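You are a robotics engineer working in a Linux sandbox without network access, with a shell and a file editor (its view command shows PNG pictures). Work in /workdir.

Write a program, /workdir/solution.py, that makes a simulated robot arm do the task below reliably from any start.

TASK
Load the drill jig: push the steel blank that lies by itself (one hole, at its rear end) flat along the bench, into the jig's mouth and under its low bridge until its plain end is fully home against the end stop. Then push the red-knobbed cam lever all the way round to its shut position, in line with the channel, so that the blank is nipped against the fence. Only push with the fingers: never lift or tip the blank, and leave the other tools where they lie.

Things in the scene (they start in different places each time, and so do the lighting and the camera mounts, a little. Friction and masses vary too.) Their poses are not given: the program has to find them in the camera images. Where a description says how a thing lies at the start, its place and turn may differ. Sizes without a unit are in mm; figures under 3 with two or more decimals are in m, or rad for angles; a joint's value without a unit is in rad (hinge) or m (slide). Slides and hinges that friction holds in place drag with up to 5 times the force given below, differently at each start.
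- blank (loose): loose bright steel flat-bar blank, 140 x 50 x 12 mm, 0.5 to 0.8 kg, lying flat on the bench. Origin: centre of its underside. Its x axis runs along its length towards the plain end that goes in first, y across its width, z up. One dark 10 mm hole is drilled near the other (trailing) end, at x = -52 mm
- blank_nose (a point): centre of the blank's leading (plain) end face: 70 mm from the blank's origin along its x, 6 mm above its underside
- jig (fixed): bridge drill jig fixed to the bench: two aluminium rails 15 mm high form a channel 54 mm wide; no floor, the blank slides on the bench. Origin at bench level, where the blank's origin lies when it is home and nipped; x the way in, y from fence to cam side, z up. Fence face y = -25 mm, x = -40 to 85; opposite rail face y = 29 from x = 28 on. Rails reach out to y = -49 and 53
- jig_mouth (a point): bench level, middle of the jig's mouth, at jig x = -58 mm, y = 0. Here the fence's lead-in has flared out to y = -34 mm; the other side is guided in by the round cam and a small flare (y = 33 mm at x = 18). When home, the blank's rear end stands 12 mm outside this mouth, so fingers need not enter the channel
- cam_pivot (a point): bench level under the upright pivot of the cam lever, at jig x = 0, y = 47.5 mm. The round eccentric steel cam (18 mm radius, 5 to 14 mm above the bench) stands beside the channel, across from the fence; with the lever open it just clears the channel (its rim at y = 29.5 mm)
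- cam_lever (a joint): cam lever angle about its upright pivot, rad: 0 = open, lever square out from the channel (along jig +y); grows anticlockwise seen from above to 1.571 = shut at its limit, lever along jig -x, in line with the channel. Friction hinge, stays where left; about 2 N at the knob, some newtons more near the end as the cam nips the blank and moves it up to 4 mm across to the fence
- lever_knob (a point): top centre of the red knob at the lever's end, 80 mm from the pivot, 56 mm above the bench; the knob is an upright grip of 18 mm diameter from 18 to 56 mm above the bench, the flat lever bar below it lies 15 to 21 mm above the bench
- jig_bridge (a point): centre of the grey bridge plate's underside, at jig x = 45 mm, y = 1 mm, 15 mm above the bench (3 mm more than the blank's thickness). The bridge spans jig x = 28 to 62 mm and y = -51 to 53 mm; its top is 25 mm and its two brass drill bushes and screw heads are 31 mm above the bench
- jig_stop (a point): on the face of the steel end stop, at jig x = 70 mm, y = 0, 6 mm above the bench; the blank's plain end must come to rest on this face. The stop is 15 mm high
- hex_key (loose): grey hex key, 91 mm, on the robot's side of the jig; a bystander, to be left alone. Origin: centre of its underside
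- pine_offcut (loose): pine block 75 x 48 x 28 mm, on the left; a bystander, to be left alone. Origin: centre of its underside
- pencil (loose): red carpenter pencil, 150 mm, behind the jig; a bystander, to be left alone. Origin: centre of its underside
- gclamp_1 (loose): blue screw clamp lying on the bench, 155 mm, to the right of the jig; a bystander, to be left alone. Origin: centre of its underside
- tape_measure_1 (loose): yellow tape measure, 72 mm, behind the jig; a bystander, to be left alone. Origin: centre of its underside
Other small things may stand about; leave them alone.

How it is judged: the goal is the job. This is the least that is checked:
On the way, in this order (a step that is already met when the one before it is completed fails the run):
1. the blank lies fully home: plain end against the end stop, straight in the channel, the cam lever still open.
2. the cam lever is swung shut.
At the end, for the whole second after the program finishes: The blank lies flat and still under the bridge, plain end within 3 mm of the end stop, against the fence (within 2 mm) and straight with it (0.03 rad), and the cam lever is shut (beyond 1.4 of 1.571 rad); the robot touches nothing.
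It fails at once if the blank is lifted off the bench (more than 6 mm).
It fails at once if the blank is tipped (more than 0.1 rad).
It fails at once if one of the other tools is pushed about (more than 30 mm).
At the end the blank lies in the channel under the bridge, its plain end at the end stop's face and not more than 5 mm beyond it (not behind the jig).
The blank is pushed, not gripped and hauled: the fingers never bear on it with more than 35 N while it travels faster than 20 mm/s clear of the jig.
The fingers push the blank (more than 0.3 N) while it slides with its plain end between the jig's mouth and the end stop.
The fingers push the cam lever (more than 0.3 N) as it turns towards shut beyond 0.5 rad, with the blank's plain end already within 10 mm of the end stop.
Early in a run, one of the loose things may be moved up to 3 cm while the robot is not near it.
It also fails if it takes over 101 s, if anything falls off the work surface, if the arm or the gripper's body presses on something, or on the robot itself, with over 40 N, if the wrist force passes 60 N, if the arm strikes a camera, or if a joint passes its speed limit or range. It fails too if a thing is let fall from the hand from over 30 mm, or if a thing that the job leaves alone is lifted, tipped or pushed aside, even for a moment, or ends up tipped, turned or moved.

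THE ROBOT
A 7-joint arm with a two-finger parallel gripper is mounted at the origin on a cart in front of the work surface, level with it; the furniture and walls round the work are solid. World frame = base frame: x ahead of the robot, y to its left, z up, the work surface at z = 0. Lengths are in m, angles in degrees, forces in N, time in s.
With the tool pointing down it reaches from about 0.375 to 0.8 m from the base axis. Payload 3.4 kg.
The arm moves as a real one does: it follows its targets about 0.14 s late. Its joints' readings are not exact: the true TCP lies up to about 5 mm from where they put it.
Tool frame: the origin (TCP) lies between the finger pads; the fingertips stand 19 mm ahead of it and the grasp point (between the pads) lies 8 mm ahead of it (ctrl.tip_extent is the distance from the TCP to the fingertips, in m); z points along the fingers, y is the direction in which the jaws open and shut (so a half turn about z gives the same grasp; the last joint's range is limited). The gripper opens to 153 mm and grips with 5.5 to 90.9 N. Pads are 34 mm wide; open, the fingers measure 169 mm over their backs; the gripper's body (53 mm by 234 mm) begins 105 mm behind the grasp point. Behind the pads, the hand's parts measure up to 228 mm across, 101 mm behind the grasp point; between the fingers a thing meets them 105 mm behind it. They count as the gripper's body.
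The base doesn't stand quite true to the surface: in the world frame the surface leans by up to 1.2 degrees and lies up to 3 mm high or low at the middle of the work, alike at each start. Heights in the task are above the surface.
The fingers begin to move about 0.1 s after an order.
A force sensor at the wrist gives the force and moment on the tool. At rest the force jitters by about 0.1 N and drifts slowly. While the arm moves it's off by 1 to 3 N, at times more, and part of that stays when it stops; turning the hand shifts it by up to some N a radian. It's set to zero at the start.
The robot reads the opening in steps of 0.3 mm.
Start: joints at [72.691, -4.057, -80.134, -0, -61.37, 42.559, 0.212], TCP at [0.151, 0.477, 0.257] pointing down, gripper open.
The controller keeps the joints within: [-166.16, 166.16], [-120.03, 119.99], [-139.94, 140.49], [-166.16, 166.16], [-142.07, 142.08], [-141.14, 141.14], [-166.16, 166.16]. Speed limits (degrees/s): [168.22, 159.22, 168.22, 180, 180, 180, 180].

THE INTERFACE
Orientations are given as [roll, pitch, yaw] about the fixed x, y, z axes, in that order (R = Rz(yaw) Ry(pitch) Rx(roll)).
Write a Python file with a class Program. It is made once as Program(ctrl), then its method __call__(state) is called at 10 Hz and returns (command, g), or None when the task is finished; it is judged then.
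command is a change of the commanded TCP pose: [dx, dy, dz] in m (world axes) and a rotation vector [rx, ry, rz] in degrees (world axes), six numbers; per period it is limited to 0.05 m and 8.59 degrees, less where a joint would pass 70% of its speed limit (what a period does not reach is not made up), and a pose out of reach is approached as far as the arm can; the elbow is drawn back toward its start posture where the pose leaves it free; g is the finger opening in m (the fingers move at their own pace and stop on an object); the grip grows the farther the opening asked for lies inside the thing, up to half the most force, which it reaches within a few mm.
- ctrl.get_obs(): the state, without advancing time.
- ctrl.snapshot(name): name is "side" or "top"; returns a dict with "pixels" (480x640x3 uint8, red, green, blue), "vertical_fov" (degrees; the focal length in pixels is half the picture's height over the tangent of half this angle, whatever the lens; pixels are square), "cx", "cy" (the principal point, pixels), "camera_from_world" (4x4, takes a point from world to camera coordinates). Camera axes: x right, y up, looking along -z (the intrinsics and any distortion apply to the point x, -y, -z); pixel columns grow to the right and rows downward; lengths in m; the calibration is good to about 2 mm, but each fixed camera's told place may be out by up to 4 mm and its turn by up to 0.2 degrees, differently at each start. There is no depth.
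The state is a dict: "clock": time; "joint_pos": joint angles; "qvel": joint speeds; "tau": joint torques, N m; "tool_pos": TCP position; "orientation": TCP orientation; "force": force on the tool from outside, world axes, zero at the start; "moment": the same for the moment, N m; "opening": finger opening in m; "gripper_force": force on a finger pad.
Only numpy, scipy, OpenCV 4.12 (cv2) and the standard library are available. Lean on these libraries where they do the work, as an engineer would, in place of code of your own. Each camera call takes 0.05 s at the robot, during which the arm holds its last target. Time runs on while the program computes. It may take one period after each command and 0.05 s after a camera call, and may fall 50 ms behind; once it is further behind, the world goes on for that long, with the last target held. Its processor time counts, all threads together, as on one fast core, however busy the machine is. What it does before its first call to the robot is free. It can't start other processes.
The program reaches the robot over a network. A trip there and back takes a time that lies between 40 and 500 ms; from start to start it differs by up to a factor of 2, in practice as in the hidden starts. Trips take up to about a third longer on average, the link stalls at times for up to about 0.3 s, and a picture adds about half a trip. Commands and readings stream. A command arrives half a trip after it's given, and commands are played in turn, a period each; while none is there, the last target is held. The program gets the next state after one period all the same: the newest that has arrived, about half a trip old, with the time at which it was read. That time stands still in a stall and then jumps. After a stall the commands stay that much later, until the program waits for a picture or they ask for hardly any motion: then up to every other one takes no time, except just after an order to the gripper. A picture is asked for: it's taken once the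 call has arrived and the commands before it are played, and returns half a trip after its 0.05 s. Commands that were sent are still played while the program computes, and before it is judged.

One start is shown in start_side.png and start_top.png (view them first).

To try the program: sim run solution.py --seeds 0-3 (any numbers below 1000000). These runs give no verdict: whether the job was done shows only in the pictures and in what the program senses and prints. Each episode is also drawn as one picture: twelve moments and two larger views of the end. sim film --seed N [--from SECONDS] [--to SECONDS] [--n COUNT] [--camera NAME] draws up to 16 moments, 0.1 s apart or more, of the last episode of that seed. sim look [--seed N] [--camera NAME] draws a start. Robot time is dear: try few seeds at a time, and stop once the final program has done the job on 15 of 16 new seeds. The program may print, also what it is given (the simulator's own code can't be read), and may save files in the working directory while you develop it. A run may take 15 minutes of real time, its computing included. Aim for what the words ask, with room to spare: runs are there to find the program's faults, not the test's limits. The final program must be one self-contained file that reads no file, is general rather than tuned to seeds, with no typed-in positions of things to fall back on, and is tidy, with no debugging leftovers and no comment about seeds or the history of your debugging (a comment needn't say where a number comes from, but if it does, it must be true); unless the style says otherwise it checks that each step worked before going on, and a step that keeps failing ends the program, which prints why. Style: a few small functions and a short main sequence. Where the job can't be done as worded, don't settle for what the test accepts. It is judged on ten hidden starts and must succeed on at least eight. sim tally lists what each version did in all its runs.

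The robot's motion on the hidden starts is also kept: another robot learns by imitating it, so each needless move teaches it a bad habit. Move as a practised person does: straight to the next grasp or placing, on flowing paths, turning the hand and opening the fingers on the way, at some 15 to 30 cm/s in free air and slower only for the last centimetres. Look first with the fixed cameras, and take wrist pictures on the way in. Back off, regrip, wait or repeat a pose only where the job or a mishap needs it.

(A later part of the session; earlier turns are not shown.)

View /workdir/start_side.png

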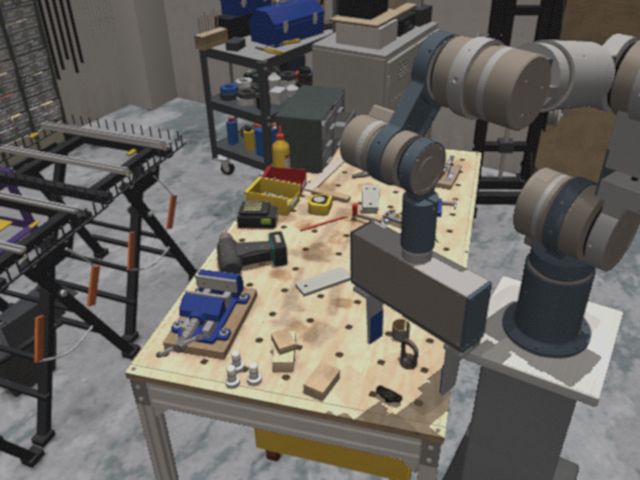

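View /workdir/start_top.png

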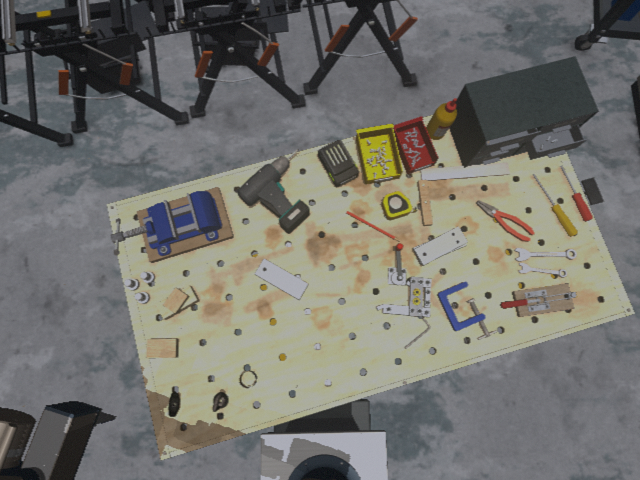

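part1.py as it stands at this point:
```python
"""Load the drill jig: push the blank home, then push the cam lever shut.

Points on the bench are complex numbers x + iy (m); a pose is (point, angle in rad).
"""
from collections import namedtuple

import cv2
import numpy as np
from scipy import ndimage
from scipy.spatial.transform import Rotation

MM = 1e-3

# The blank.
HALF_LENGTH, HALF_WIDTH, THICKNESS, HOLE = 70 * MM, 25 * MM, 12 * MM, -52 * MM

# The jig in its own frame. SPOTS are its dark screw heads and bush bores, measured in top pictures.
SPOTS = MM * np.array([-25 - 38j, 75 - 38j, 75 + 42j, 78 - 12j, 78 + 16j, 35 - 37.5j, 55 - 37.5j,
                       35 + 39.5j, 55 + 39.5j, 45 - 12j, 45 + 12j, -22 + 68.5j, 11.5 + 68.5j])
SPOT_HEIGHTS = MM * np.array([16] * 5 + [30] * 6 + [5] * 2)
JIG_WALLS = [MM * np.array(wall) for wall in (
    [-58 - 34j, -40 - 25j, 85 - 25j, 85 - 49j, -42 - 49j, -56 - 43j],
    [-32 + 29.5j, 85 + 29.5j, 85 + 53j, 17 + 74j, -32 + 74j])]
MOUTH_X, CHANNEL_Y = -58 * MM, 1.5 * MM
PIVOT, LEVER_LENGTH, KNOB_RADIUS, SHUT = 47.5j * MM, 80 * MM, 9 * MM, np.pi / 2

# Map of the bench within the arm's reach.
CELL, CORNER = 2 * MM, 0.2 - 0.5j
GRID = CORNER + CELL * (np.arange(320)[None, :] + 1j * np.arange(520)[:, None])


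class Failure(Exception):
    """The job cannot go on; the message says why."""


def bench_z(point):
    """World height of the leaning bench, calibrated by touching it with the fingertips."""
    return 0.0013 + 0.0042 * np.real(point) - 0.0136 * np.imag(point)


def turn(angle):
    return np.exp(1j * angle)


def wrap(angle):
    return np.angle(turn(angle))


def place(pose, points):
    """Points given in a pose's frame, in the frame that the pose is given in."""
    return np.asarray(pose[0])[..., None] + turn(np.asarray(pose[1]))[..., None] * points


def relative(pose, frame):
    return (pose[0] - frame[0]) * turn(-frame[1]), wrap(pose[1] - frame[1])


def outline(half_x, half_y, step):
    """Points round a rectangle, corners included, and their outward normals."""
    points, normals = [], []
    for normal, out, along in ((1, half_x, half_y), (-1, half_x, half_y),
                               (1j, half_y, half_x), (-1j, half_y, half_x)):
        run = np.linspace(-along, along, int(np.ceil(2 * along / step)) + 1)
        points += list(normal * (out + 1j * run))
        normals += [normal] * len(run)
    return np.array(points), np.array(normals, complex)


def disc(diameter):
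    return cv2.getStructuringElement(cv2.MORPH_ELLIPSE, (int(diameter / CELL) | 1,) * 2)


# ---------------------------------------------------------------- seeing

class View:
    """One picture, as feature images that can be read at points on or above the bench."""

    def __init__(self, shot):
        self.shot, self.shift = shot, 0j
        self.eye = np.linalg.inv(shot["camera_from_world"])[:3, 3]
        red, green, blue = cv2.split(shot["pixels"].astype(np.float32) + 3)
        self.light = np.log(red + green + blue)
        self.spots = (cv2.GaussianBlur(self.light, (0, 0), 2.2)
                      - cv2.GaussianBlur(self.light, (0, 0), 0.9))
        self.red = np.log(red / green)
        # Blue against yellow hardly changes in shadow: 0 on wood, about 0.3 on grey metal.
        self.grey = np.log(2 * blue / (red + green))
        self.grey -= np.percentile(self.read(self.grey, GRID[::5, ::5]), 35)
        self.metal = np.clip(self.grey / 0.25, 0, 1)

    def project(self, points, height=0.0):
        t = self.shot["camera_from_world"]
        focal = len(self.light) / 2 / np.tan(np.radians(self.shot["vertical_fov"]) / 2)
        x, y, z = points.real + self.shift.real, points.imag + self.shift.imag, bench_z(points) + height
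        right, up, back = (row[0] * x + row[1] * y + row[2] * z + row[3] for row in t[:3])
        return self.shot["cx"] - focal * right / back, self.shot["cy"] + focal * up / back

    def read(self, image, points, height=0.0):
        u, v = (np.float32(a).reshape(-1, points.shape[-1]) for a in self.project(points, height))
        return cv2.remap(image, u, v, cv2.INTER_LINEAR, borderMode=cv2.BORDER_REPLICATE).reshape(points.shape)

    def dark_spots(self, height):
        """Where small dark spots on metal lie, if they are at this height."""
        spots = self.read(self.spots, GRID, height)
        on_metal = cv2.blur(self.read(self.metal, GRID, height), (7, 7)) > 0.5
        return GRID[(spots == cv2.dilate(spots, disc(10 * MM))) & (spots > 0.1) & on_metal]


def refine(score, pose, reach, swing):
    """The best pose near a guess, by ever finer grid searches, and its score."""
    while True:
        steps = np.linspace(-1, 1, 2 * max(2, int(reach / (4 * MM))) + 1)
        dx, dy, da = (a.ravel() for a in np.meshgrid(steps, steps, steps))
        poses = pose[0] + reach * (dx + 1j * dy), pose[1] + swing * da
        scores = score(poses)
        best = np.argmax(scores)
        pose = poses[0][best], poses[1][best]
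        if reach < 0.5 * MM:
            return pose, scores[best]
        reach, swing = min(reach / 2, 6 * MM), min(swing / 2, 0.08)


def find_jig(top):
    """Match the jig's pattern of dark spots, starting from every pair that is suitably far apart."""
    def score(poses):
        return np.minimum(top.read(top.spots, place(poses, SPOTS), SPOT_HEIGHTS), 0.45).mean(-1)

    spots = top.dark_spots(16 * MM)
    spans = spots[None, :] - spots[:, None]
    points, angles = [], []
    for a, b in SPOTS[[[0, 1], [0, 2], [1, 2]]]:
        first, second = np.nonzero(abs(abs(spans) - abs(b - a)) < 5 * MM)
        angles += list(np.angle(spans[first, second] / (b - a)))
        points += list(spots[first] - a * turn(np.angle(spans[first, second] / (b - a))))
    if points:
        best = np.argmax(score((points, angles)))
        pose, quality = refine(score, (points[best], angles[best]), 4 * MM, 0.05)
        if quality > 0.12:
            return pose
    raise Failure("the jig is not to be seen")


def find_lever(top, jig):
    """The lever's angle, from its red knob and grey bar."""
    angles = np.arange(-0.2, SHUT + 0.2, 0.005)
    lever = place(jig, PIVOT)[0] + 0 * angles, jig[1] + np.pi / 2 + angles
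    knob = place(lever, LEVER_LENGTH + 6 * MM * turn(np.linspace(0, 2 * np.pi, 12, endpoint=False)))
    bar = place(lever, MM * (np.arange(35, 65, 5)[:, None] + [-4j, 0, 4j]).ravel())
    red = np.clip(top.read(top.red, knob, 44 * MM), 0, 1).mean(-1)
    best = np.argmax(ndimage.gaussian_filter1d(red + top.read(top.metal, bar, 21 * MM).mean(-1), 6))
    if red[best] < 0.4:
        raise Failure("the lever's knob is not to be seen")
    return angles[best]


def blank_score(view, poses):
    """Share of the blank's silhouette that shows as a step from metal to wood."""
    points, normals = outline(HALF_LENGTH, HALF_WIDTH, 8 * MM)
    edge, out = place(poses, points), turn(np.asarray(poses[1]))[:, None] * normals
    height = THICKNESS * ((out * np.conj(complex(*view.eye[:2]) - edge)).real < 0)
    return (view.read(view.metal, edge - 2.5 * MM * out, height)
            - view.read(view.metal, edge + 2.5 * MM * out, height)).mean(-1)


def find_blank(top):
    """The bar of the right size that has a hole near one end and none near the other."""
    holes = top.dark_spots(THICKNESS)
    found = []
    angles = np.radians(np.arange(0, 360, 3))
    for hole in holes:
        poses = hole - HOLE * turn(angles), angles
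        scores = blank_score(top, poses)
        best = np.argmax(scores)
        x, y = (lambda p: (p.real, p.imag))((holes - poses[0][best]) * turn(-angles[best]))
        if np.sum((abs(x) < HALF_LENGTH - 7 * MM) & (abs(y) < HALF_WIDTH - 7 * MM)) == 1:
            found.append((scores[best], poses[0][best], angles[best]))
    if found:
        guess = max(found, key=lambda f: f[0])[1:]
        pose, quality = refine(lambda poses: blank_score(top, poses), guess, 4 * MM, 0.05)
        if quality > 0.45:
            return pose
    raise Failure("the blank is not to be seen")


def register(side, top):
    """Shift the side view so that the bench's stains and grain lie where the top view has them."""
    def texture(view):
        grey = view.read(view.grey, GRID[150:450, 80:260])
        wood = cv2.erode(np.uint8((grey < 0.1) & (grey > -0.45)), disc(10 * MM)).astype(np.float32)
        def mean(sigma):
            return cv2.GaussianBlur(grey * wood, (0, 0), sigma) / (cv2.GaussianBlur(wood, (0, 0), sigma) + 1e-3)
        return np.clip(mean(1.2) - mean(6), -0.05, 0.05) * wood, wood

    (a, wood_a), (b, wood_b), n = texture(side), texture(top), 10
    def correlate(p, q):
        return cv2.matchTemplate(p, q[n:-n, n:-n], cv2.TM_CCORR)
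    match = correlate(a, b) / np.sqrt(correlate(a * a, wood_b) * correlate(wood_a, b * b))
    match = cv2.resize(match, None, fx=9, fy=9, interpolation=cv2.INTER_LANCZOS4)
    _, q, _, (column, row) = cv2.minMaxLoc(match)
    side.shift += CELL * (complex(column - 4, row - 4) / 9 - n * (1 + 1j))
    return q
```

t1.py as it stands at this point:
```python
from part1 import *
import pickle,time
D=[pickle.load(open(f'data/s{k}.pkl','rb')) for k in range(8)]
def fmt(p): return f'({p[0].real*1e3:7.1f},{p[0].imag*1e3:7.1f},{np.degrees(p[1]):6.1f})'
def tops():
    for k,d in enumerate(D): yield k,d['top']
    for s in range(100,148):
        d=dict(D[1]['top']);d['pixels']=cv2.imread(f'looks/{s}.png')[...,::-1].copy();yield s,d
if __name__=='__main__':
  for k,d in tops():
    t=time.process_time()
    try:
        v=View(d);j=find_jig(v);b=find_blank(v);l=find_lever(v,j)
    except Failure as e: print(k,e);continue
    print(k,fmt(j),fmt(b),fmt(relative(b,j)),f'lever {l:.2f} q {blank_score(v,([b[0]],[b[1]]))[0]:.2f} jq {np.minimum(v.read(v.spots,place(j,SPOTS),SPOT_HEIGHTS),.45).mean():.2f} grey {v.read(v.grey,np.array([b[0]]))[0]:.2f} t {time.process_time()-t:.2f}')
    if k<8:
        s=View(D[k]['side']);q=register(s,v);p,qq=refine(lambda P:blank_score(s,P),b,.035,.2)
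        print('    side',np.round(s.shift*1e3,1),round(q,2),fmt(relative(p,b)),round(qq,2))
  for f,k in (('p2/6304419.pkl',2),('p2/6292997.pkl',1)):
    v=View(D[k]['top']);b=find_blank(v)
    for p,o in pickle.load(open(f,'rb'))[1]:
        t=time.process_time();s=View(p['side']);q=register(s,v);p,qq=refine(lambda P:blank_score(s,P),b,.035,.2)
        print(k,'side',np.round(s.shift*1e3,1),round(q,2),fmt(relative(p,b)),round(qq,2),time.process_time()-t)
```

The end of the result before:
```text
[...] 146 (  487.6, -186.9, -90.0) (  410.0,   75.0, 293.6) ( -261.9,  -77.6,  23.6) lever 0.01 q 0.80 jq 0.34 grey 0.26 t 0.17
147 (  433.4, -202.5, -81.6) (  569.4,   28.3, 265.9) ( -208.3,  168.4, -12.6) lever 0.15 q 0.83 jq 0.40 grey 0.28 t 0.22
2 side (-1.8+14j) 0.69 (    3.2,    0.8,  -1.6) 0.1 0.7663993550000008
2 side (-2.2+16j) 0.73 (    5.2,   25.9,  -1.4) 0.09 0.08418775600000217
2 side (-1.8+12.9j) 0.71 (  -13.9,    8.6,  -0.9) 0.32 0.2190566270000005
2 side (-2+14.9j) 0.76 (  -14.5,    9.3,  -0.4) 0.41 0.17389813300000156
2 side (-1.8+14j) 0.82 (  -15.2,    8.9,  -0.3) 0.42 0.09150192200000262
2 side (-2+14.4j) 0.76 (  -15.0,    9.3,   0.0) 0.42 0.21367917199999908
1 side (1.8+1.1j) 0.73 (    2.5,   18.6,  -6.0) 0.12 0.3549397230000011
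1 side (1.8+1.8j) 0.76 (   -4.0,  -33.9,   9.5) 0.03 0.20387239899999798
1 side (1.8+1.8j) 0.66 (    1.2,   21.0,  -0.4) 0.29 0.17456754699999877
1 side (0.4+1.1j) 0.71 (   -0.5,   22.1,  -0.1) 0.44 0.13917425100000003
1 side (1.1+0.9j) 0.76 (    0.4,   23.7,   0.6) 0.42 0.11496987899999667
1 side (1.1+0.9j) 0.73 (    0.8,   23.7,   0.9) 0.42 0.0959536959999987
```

```bash
cd /workdir; cat > t2.py <<'E'
from t1 import *
cases=[]
for k in (1,2,3,5,6,7):
    v=View(D[k]['top']);s=View(D[k]['side']);register(s,v);cases.append((s,find_blank(v)))
for f,k in (('p2/6304419.pkl',2),('p2/6292997.pkl',1)):
    pics=pickle.load(open(f,'rb'))[1];v=View(D[k]['top'])
    for p,o in pics: 
        try: print(o['clock'],fmt(find_blank(View(p['top']))))
        except Failure: pass
    b=find_blank(View(pics[4][0]['top']))
    for p,o in pics[2:5]:
        s=View(p['side']);register(s,v);cases.append((s,b))
ims=[]
for s,b in cases:
    u,v=s.project(np.array([b[0]]));u0,v0=int(u[0])-45,int(v[0])-30;row=[]
    for im in (s.shot['pixels'][...,::-1],np.uint8(np.dstack([s.metal]*3)*255)):
        im=cv2.resize(im[v0:v0+60,u0:u0+90],None,fx=5,fy=5,interpolation=cv2.INTER_CUBIC)
        for h in (0,.012):
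            U,V=s.project(place(b,MM*np.array([70+25j,70-25j,-70-25j,-70+25j])),h)
            cv2.polylines(im,[np.int32(np.c_[(U-u0)*5+2,(V-v0)*5+2])],True,(0,0,255))
        row.append(im)
    ims.append(np.hstack(row))
cv2.imwrite('a.png',np.vstack([np.hstack(ims[i:i+2]) for i in range(0,12,2)]))
def sc(view,poses,d,h0):
    points, normals = outline(HALF_LENGTH, HALF_WIDTH, 8 * MM)
    edge, out = place(poses, points), turn(np.asarray(poses[1]))[:, None] * normals
    height = np.where((out * np.conj(complex(*view.eye[:2]) - edge)).real < 0,THICKNESS,h0)
    return (view.read(view.metal, edge - d * out, height)- view.read(view.metal, edge + d * out, height)).mean(-1)
np.set_printoptions(precision=1,suppress=True)
for d in (.0025,.004):
  for h0 in (0,.002,.004):
    E=[]
    for s,b in cases:
        p,q=refine(lambda P:sc(s,P,d,h0),b,.02,.1);r=relative(p,b);E.append([r[0].real*1e3,r[0].imag*1e3,np.degrees(r[1]),q*100])
    print(d,h0,np.mean(E,0),np.std(E,0))
E
python3 t2.py
```

View /workdir/a.png

```text
2.45 (  504.4,  201.0, 240.9)
5.475 (  519.2,  211.2, 241.1)
24.35 (  519.0,  211.2, 240.7)
30.3083 (  519.2,  211.2, 241.1)
2.3333 (  460.3,  198.4, 245.8)
5.2083 (  481.2,  189.9, 245.9)
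23.725 (  481.1,  189.7, 245.8)
29.4167 (  481.1,  189.7, 245.8)
0.0025 0 [ 1.6  0.9  0.2 40.5] [1.1 1.1 0.5 5.2]
0.0025 0.002 [ 0.6 -0.4 -0.  45. ] [0.8 1.1 0.7 6. ]
0.0025 0.004 [-0.3 -1.5  0.2 47.4] [1.  1.  0.4 6.8]
0.004 0 [ 1.1  0.4 -0.1 56.1] [0.9 1.2 0.7 7. ]
0.004 0.002 [ 0.2 -0.7  0.1 60.6] [0.7 1.  0.5 7.7]
0.004 0.004 [-0.4 -1.6  0.1 62.8] [0.8 0.9 0.4 8.2]
```

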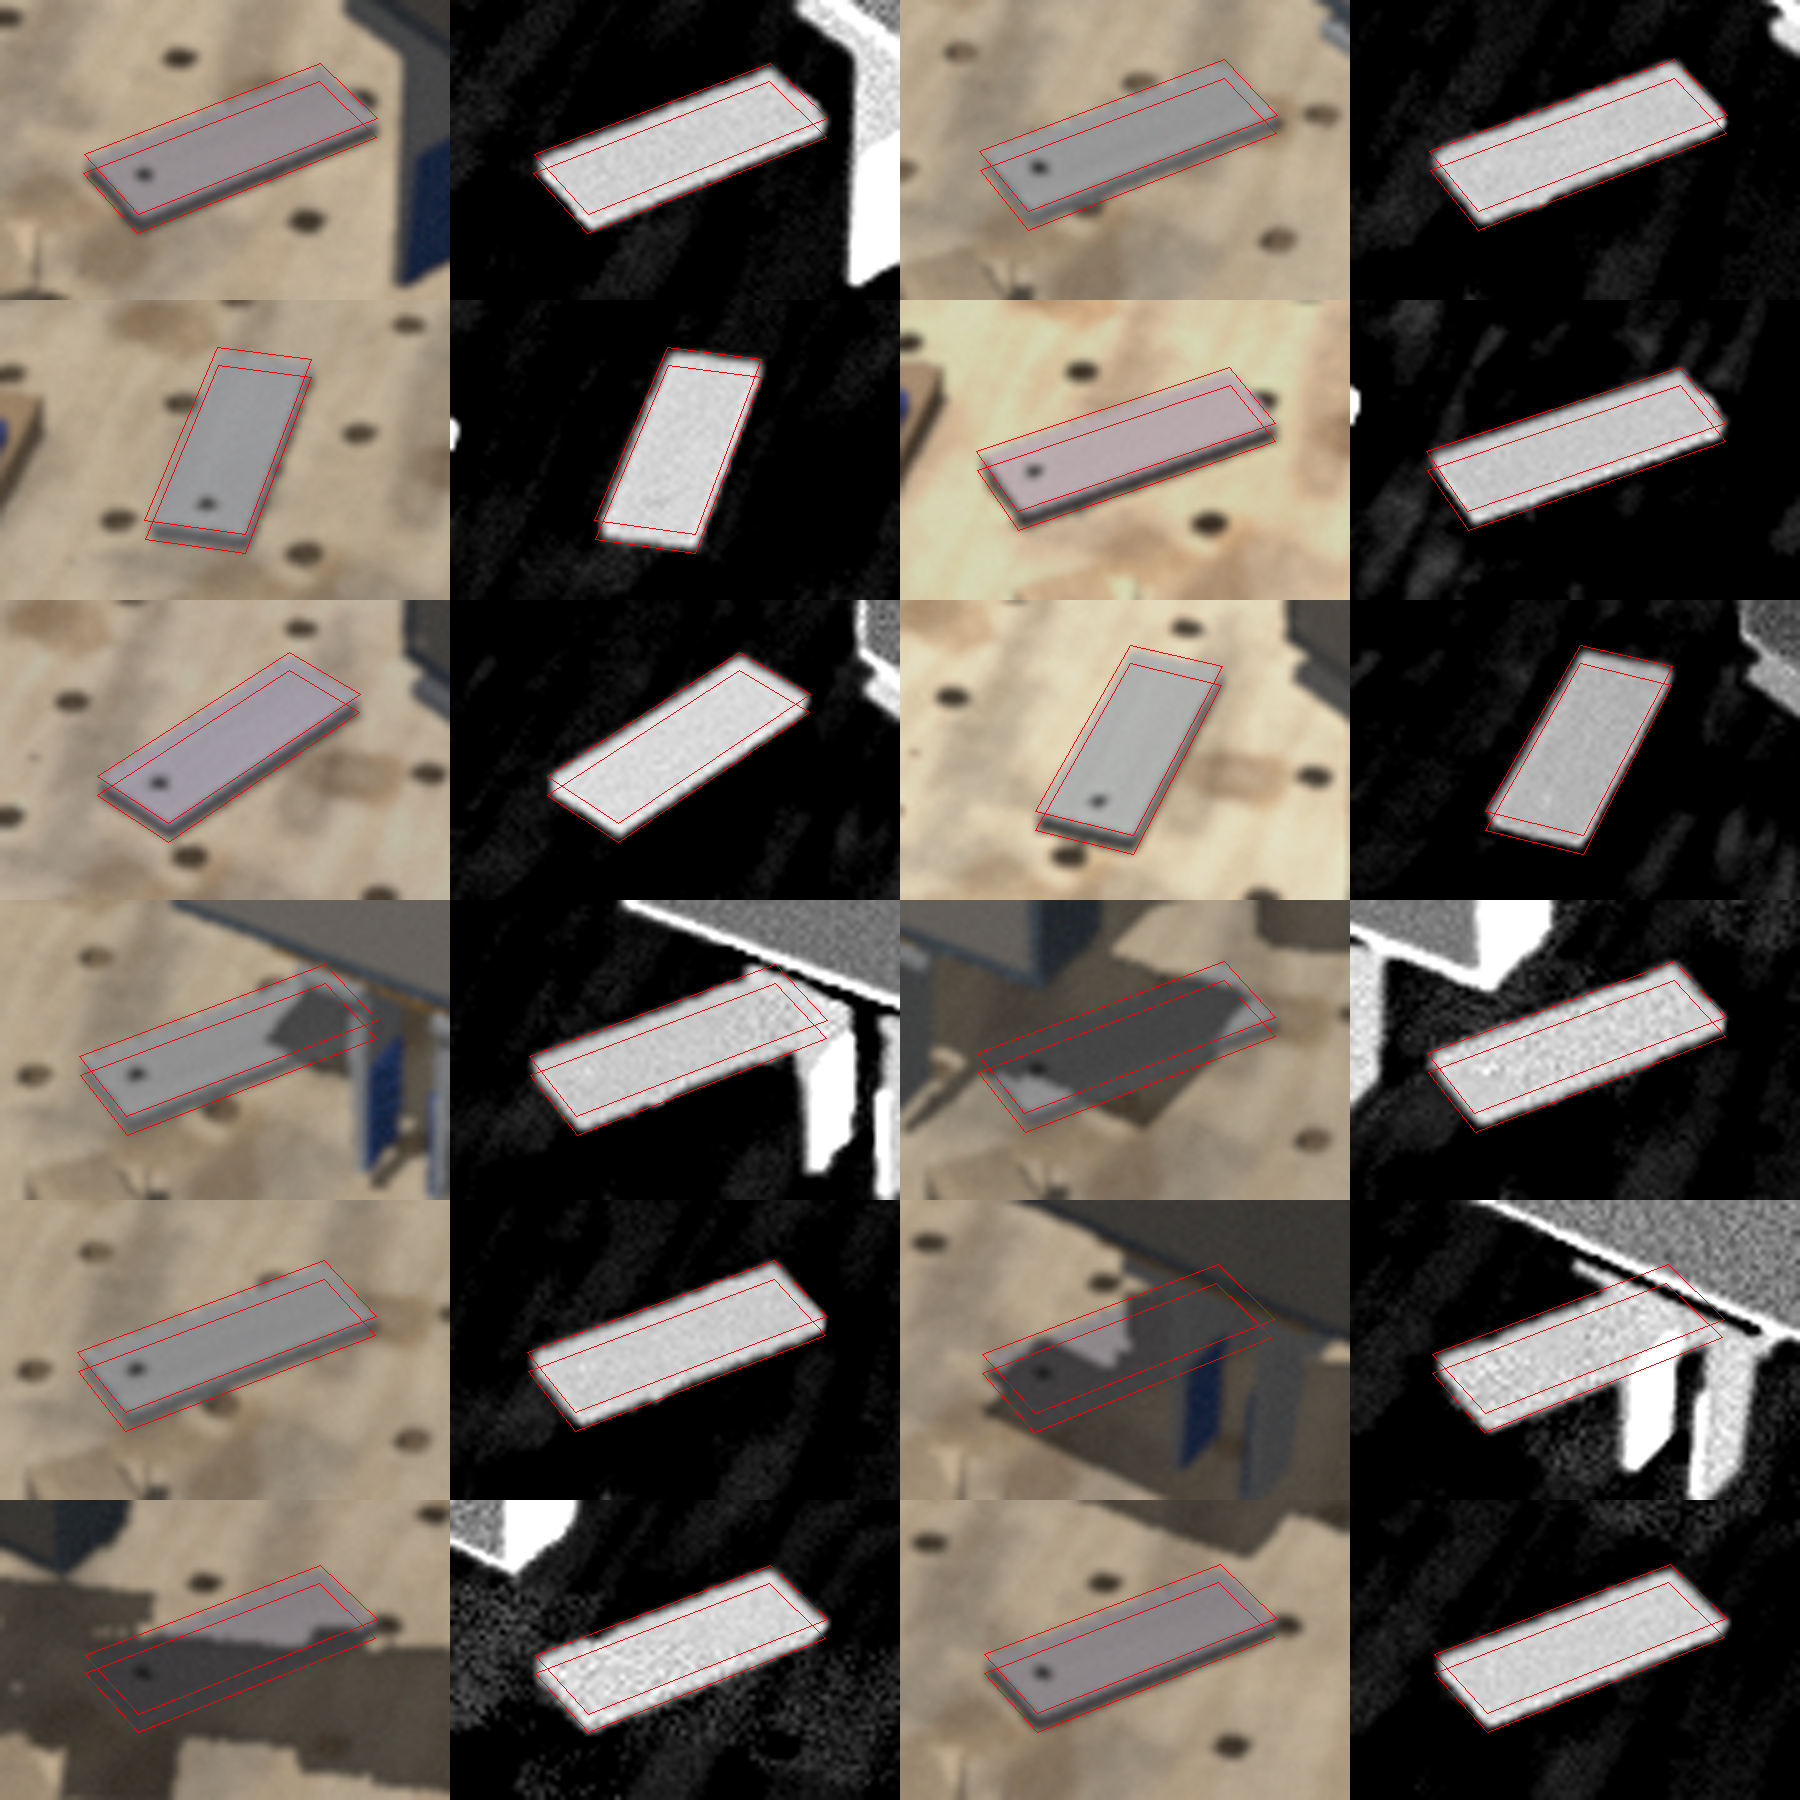

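```bash
cd /workdir; python3 - <<'E'
s=open('part1.py').read()
s=s.replace("""    height = THICKNESS * ((out * np.conj(complex(*view.eye[:2]) - edge)).real < 0)
    return (view.read(view.metal, edge - 2.5 * MM * out, height)
            - view.read(view.metal, edge + 2.5 * MM * out, height)).mean(-1)""","""    far_side = (out * np.conj(complex(*view.eye[:2]) - edge)).real < 0
    height = np.where(far_side, THICKNESS, 1.5 * MM)  # blur eats into the dark near flanks
    return (view.read(view.metal, edge - 3.5 * MM * out, height)
            - view.read(view.metal, edge + 3.5 * MM * out, height)).mean(-1)""")
s=s.replace("""        x, y = (lambda p: (p.real, p.imag))((holes - poses[0][best]) * turn(-angles[best]))
        if np.sum((abs(x) < HALF_LENGTH - 7 * MM) & (abs(y) < HALF_WIDTH - 7 * MM)) == 1:
""","""        if np.sum(on_blank(holes, (poses[0][best], angles[best]), -7 * MM)) == 1:
""")
s=s.replace('''def disc(d''','''def on_blank(points, blank, margin):
    local = (points - blank[0]) * turn(-blank[1])
    return (abs(local.real) < HALF_LENGTH + margin) & (abs(local.imag) < HALF_WIDTH + margin)


def disc(d''')
open('part1.py','w').write(s)
E
cat > part2.py <<'E'


def large_parts(mask, size):
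    """The connected parts of a mask that are longer than size."""
    _, labels, stats, _ = cv2.connectedComponentsWithStats(np.uint8(mask))
    return mask & (stats[:, 2:4].max(1) * CELL > size)[labels]


def distance_to(mask):
    return (cv2.distanceTransform(np.uint8(~mask), cv2.DIST_L2, 5) - 0.5) * CELL


def clearance(distances, points):
    """Least distance in a map over each set of points (the last axis)."""
    cells = np.complex64((points - CORNER) / CELL)
    return cv2.remap(distances, cells.real.copy(), cells.imag.copy(), cv2.INTER_LINEAR).min(-1)


Scene = namedtuple("Scene", "jig walls things doubts")


def map_scene(top, jig, blank):
    """Distance maps to the jig's walls, to things on the bench, and to edges that may be things."""
    def grow(mask, by):
        return cv2.dilate(np.uint8(mask), disc(2 * by)) > 0

    walls = np.zeros(GRID.shape, np.uint8)
    for wall in JIG_WALLS:
        corners = (place(jig, wall) - CORNER) / CELL
        cv2.fillPoly(walls, [np.int32(np.c_[corners.real, corners.imag] * 16)], 1, shift=4)
    grey, red, light = (top.read(image, GRID, 5 * MM) for image in (top.grey, top.red, top.light))
    grey = cv2.GaussianBlur(grey, (0, 0), 0.7)
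    coloured = (grey > 0.09) | (grey < -0.45) | (red > 0.5)
    unknown = ~grow(walls, 8 * MM) & ~on_blank(GRID, blank, 5 * MM)
    things = large_parts(coloured & unknown, 29 * MM)  # the bench's dog holes are smaller

    # A dog hole that touches a thin thing is more likely bare bench than part of the thing.
    blobs = cv2.morphologyEx(np.uint8(things), cv2.MORPH_OPEN, disc(14 * MM)) > 0
    holes = things & grow(blobs & ~large_parts(blobs, 29 * MM), 2 * MM)

    # Wooden things have the bench's colour, but sharp and narrow dark flanks.
    narrow = cv2.morphologyEx(light, cv2.MORPH_BLACKHAT, disc(22 * MM)) > 0.25
    sharp = cv2.morphologyEx(light, cv2.MORPH_GRADIENT, disc(6 * MM)) > 0.25
    flanks = narrow & sharp & ~grow(coloured, 6 * MM) & ~grow(~unknown, 10 * MM)
    return Scene(jig, distance_to(walls > 0) + 0.5 * CELL, distance_to(things & ~holes),
                 distance_to(holes | large_parts(flanks, 20 * MM)))


# ---------------------------------------------------------------- planning

# A face is pushed with the edges of both fingers, so that the blank follows the hand without being
# held. way: direction of the push in the blank's frame; depth: of the face from the blank's centre;
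# support: how far off the face's middle the line of force may lie.
Face = namedtuple("Face", "way depth opening support")
REAR = Face(1, HALF_LENGTH, 28 * MM, 14 * MM)
NOSE = Face(-1, HALF_LENGTH, 28 * MM, 14 * MM)
FLANKS = [Face(way, HALF_WIDTH, 90 * MM, 38 * MM) for way in (1j, -1j)]
Push = namedtuple("Push", "cost face points angles")
FINGER_HALF_WIDTH, FINGER_THICKNESS, LANDING_GAP = 17 * MM, 8 * MM, 12 * MM
FINGER_FRICTION, MIN_REACH, EXTRA_PUSH_COST = 0.5, 0.375, 0.25
STEPS = np.linspace(0, 1, 25)


def hand_offset(face, gap=0.0):
    return -face.way * (face.depth + FINGER_HALF_WIDTH + gap)


def strain(face, points, angles):
    """How near each path comes to slipping or pivoting on the fingers (1 = at the limit)."""
    corners = np.array([1, 1, -1, -1]) * HALF_LENGTH + np.array([1j, -1j, 1j, -1j]) * HALF_WIDTH
    travel = np.diff(points) * turn(-(angles[:, 1:] + angles[:, :-1]) / 2)
    slide = travel[..., None] + 1j * np.diff(angles)[..., None] * corners
    drag = slide / (abs(slide) + 1e-12)
    force, moment = drag.sum(-1) / face.way, (np.conj(corners) * drag).imag.sum(-1)
    need = np.maximum(abs(force.imag) / FINGER_FRICTION, abs(moment + face.depth * force.imag) / face.support)
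    return (need / np.maximum(force.real, 1e-6)).max(-1)


def rank_pushes(scene, face, points, angles, extra):
    """Of the blank's paths (jig frame), those that are stable and clear, cheapest first."""
    load = strain(face, points, angles)
    points, angles, load, extra = (a[load < 1] for a in (points, angles, load, extra))
    if not len(points):
        return []
    world = place(scene.jig, points), scene.jig[1] + angles
    fingers = face.way * outline(FINGER_HALF_WIDTH, face.opening / 2 + FINGER_THICKNESS, 9 * MM)[0]
    fingers = np.hstack([place((world[0][:, 0], world[1][:, 0]), fingers + hand_offset(face, LANDING_GAP)),
                         place(world, fingers + hand_offset(face)).reshape(len(points), -1)])
    body = place(world, outline(HALF_LENGTH, HALF_WIDTH, 9 * MM)[0]).reshape(len(points), -1)

    def room(distances):  # the fingers' place is less sure than the blank's
        return np.minimum(clearance(distances, body), clearance(distances, fingers) - 3 * MM)

    def crowding(gap, wanted):
        return np.clip(1 - gap / wanted, 0, 1) ** 2

    walls, things = room(scene.walls), room(scene.things)
    allowed = ((walls > (0.5 if face is REAR else 6) * MM) & (things > 3 * MM)
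               & (abs(place(world, hand_offset(face, LANDING_GAP))).min((1, 2)) > MIN_REACH))
    cost = (extra + abs(np.diff(points)).sum(-1) + 0.15 * load ** 2 + 0.15 * crowding(walls, 10 * MM)
            + 0.6 * crowding(things, 22 * MM) + 0.45 * crowding(room(scene.doubts), 5 * MM))
    return [Push(cost[i], face, points[i], angles[i]) for i in np.argsort(cost) if allowed[i]]


def plan_entry(scene, blank):
    """The best push on the rear end that brings the blank onto the channel's line, or None."""
    nose = place(blank, HALF_LENGTH)[0]
    ends = np.linspace(min(nose.real + 15 * MM, -20 * MM), -20 * MM, 9)
    crabs = np.radians([-10, -5, 0, 5, 10])
    end, crab0, crab1 = (a.reshape(-1, 1) for a in np.meshgrid(ends, crabs, crabs))
    end, s = end + 1j * CHANNEL_Y, STEPS
    lead, tail = abs(end - nose) * turn(blank[1] + crab0), abs(end - nose) * turn(crab1)
    # The nose runs on a cubic curve and the blank points along it, but for a small crab angle.
    path = nose + (end - nose) * s * s * (3 - 2 * s) + lead * s * (1 - s) ** 2 - tail * s * s * (1 - s)
    heading = np.angle(6 * (end - nose) * s * (1 - s) + lead * (1 - s) * (1 - 3 * s) + tail * s * (3 * s - 2))
    angles = heading - crab0 * (1 - s) - crab1 * s
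    points = path - HALF_LENGTH * turn(angles)
    run_in = place(scene.jig, (points[:, -1:] * (1 - s))[..., None].real + 1j * CHANNEL_Y
                   + outline(HALF_LENGTH, HALF_WIDTH, 9 * MM)[0]).reshape(len(points), -1)
    gap = clearance(scene.things, run_in)
    extra = -points[:, -1].real + np.where(gap > 2 * MM, 0.6 * np.clip(1 - gap / (10 * MM), 0, 1) ** 2, np.inf)
    pushes = rank_pushes(scene, REAR, points, angles, extra)
    return pushes[0] if pushes and np.isfinite(pushes[0].cost) else None


def plan_shifts(scene, blank):
    """Pushes on a flank that leave the blank on or near the channel's line, the most promising first."""
    x, y, angle = (a.reshape(-1, 1) for a in np.meshgrid(
        blank[0].real + MM * np.arange(-60, 61, 12), MM * np.array([-50, -25, -10, 0, 10, 25, 50]),
        np.radians([-24, -12, 0, 12, 24])))
    points = blank[0] + (x + 1j * (y + CHANNEL_Y) - blank[0]) * STEPS
    angles = blank[1] + (angle - blank[1]) * STEPS
    runway = MOUTH_X - HALF_LENGTH - x
    extra = (abs(y) + 0.2 * abs(angle) + 0.5 * runway + 4 * np.clip(50 * MM - runway, 0, None)).ravel()
    keep = ((runway > 12 * MM) & (abs(y + (HALF_LENGTH + runway / 2) * angle) < 0.4 * runway)).ravel()
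    pushes = sum((rank_pushes(scene, face, points[keep], angles[keep], extra[keep]) for face in FLANKS), [])
    return sorted(pushes, key=lambda push: push.cost)[:6]


def plan_retreats(scene, blank):
    """Pushes on the plain end that make room in front of the jig."""
    points = blank[0] - MM * np.array([[25], [45], [65], [90]]) * STEPS * turn(blank[1])
    return rank_pushes(scene, NOSE, points, np.full(points.shape, blank[1]), np.zeros(len(points)))


def plan(scene, blank, helpers=(plan_shifts, plan_retreats)):
    """The cheapest chain of pushes that takes the blank (jig frame) into the jig, and its cost."""
    entry = plan_entry(scene, blank)
    best = ([entry], entry.cost) if entry else ([], np.inf)
    for depth, helper in enumerate(helpers):
        if best[1] < abs(blank[0]) + (depth + 1.5) * EXTRA_PUSH_COST:
            break
        for push in helper(scene, blank):
            rest, cost = plan(scene, (push.points[-1], push.angles[-1]), helpers[:depth])
            if push.cost + EXTRA_PUSH_COST + cost < best[1]:
                best = [push] + rest, push.cost + EXTRA_PUSH_COST + cost
    return best
E
cat > t3.py <<'E'
import sys
exec(open('part1.py').read()+open('part2.py').read()) if len(sys.argv)<2 else exec(open('solution.py').read())
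import pickle,time
D=[pickle.load(open(f'data/s{k}.pkl','rb')) for k in range(8)]
from t1 import tops,fmt
ims=[]
for k,d in tops():
    v=View(d);j=find_jig(v);b=find_blank(v);t=time.process_time()
    sc=map_scene(v,j,b);t1=time.process_time();P,c=plan(sc,relative(b,j))
    print(k,fmt(relative(b,j)),[(p.face.way,round(float(strain(p.face,p.points[None],p.angles[None])[0]),2),int(p.points[-1].real*1e3+70)) for p in P],round(c-abs(b[0]-j[0]),2),f'{t1-t:.2f} {time.process_time()-t1:.2f}')
    im=np.dstack([v.read(np.ascontiguousarray(d['pixels'][...,i]),GRID,.005) for i in (2,1,0)])
    im[sc.things<0]=(0,0,255);im[sc.doubts<0]=(255,0,255);im[sc.walls<=0]=(255,128,0)
    def poly(z,c): z=(z-CORNER)/CELL;cv2.polylines(im,[np.int32(np.c_[z.real,z.imag])],True,c)
    for p in P:
        for i in (0,8,16,24):
            w=(place(j,p.points[i])[0],j[1]+p.angles[i]);poly(place(w,MM*np.array([70+25j,70-25j,-70-25j,-70+25j])),(0,110,0) if p.face.way==1 else (200,0,0))
            if i==0: poly(place(w,hand_offset(p.face,LANDING_GAP)+p.face.way*(FINGER_HALF_WIDTH*np.array([1,1,-1,-1])+(p.face.opening/2+.008)*np.array([1j,-1j,-1j,1j]))),(0,0,0))
    im=np.ascontiguousarray(im[90:470,40:260].transpose(1,0,2)[::-1,::-1]);cv2.putText(im,f'{k} {len(P)}',(5,15),0,.55,(255,255,255),2);ims.append(im)
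ims+=[im*0]*4
for n,o in (('a',0),('b',30)): cv2.imwrite(n+'.png',np.vstack([np.hstack(ims[i:i+5]) for i in range(o,o+30,5)]))
E
python3 t3.py
```

View /workdir/a.png

View /workdir/b.png

```text
0 ( -181.2,  -84.0,  -8.3) [] inf 0.06 1.14
1 ( -321.0,   26.0, -26.6) [] inf 0.05 1.26
2 ( -376.7,  -25.6, -17.2) [] inf 0.04 1.02
3 ( -422.6,   12.0,  33.4) [] inf 0.05 1.24
4 ( -106.3,  -92.0,  -7.9) [] inf 0.05 0.02
5 ( -417.3,   73.7, -25.3) [] inf 0.04 0.75
6 ( -254.7,   41.1,  -7.6) [] inf 0.05 0.95
7 ( -219.0,   48.4,  22.3) [] inf 0.05 1.16
100 ( -291.2,   52.8,  17.4) [] inf 0.05 0.93
101 ( -259.9,  -76.1,  10.8) [] inf 0.05 1.23
102 ( -180.6,  -74.0,  12.4) [] inf 0.05 0.93
103 ( -197.0,   67.5, -29.7) [] inf 0.04 0.13
104 ( -315.6,  -32.0,  23.5) [] inf 0.04 1.15
105 ( -261.3,  -37.6,  11.0) [] inf 0.05 1.13
106 ( -284.6,   24.6,   9.0) [] inf 0.04 0.77
107 ( -279.7,    0.1,   4.2) [] inf 0.04 0.16
108 ( -293.5,   36.1,  32.2) [] inf 0.05 0.85
109 ( -385.3,  -63.8,  23.1) [] inf 0.06 1.45
110 ( -365.7,   79.6,  27.3) [] inf 0.04 1.02
111 ( -301.8,   94.4,  -2.1) [] inf 0.04 1.37
112 ( -241.2, -102.1,   3.5) [] inf 0.04 1.00
113 ( -353.1,  134.9,  -3.4) [] inf 0.05 1.23
114 ( -243.8,   58.4, -32.6) [] inf 0.04 0.02
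115 ( -154.4,  112.6, -21.2) [] inf 0.04 0.72
116 ( -226.9,   94.9,   1.3) [] inf 0.05 0.86
117 ( -300.1,  114.2, -23.0) [] inf 0.05 1.19
118 ( -204.0,   -1.8,  19.5) [] inf 0.05 0.76
119 ( -445.7,    6.4,  11.6) [] inf 0.05 1.25
120 ( -245.9,  119.6, -38.1) [] inf 0.04 0.48
121 ( -329.0,  113.3, -20.0) [] inf 0.04 1.43
122 ( -326.4,  -38.8,  41.5) [] inf 0.04 0.63
123 ( -182.7,   37.1,   2.2) [] inf 0.05 0.69
124 ( -212.7,   62.2,   5.4) [] inf 0.04 1.06
125 ( -340.3, -123.9,  40.5) [] inf 0.05 0.52
126 ( -183.6,  111.6,   1.3) [] inf 0.05 1.05
127 ( -290.8,  181.1,  -4.4) [] inf 0.05 1.21
128 ( -150.9,   13.5,   6.6) [] inf 0.04 0.06
129 ( -304.2,  135.8, -29.9) [] inf 0.04 1.34
130 ( -246.1,   10.3,  -7.2) [] inf 0.04 0.76
131 ( -301.1,  -40.6,  23.3) [] inf 0.04 0.98
132 ( -158.7,  -68.3,  -8.2) [] inf 0.04 0.59
133 ( -437.3,  -43.6,  44.3) [] inf 0.04 0.82
134 ( -269.1,   65.8,   2.7) [] inf 0.04 0.74
135 ( -216.3,  182.0, -19.5) [] inf 0.04 0.63
136 ( -369.8,  172.3,  -3.9) [] inf 0.04 0.42
137 ( -290.5,   73.4,   3.3) [] inf 0.04 0.44
138 ( -200.4,   67.7, -33.9) [] inf 0.04 0.56
139 ( -327.5,  101.1, -15.7) [] inf 0.04 0.96
140 ( -296.6,  -93.8,  -8.6) [] inf 0.04 0.77
141 ( -465.3,  -72.1,   9.6) [] inf 0.03 0.87
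142 ( -296.5,  127.3, -32.7) [] inf 0.03 0.71
143 ( -250.2,   82.6,  -7.1) [] inf 0.04 0.77
144 ( -275.1,   85.0, -16.1) [] inf 0.03 0.80
145 ( -433.4,   73.7,  39.8) [] inf 0.03 0.51
146 ( -262.1,  -77.6,  23.6) [] inf 0.04 0.12
147 ( -208.2,  168.3, -12.7) [] inf 0.03 0.28
```

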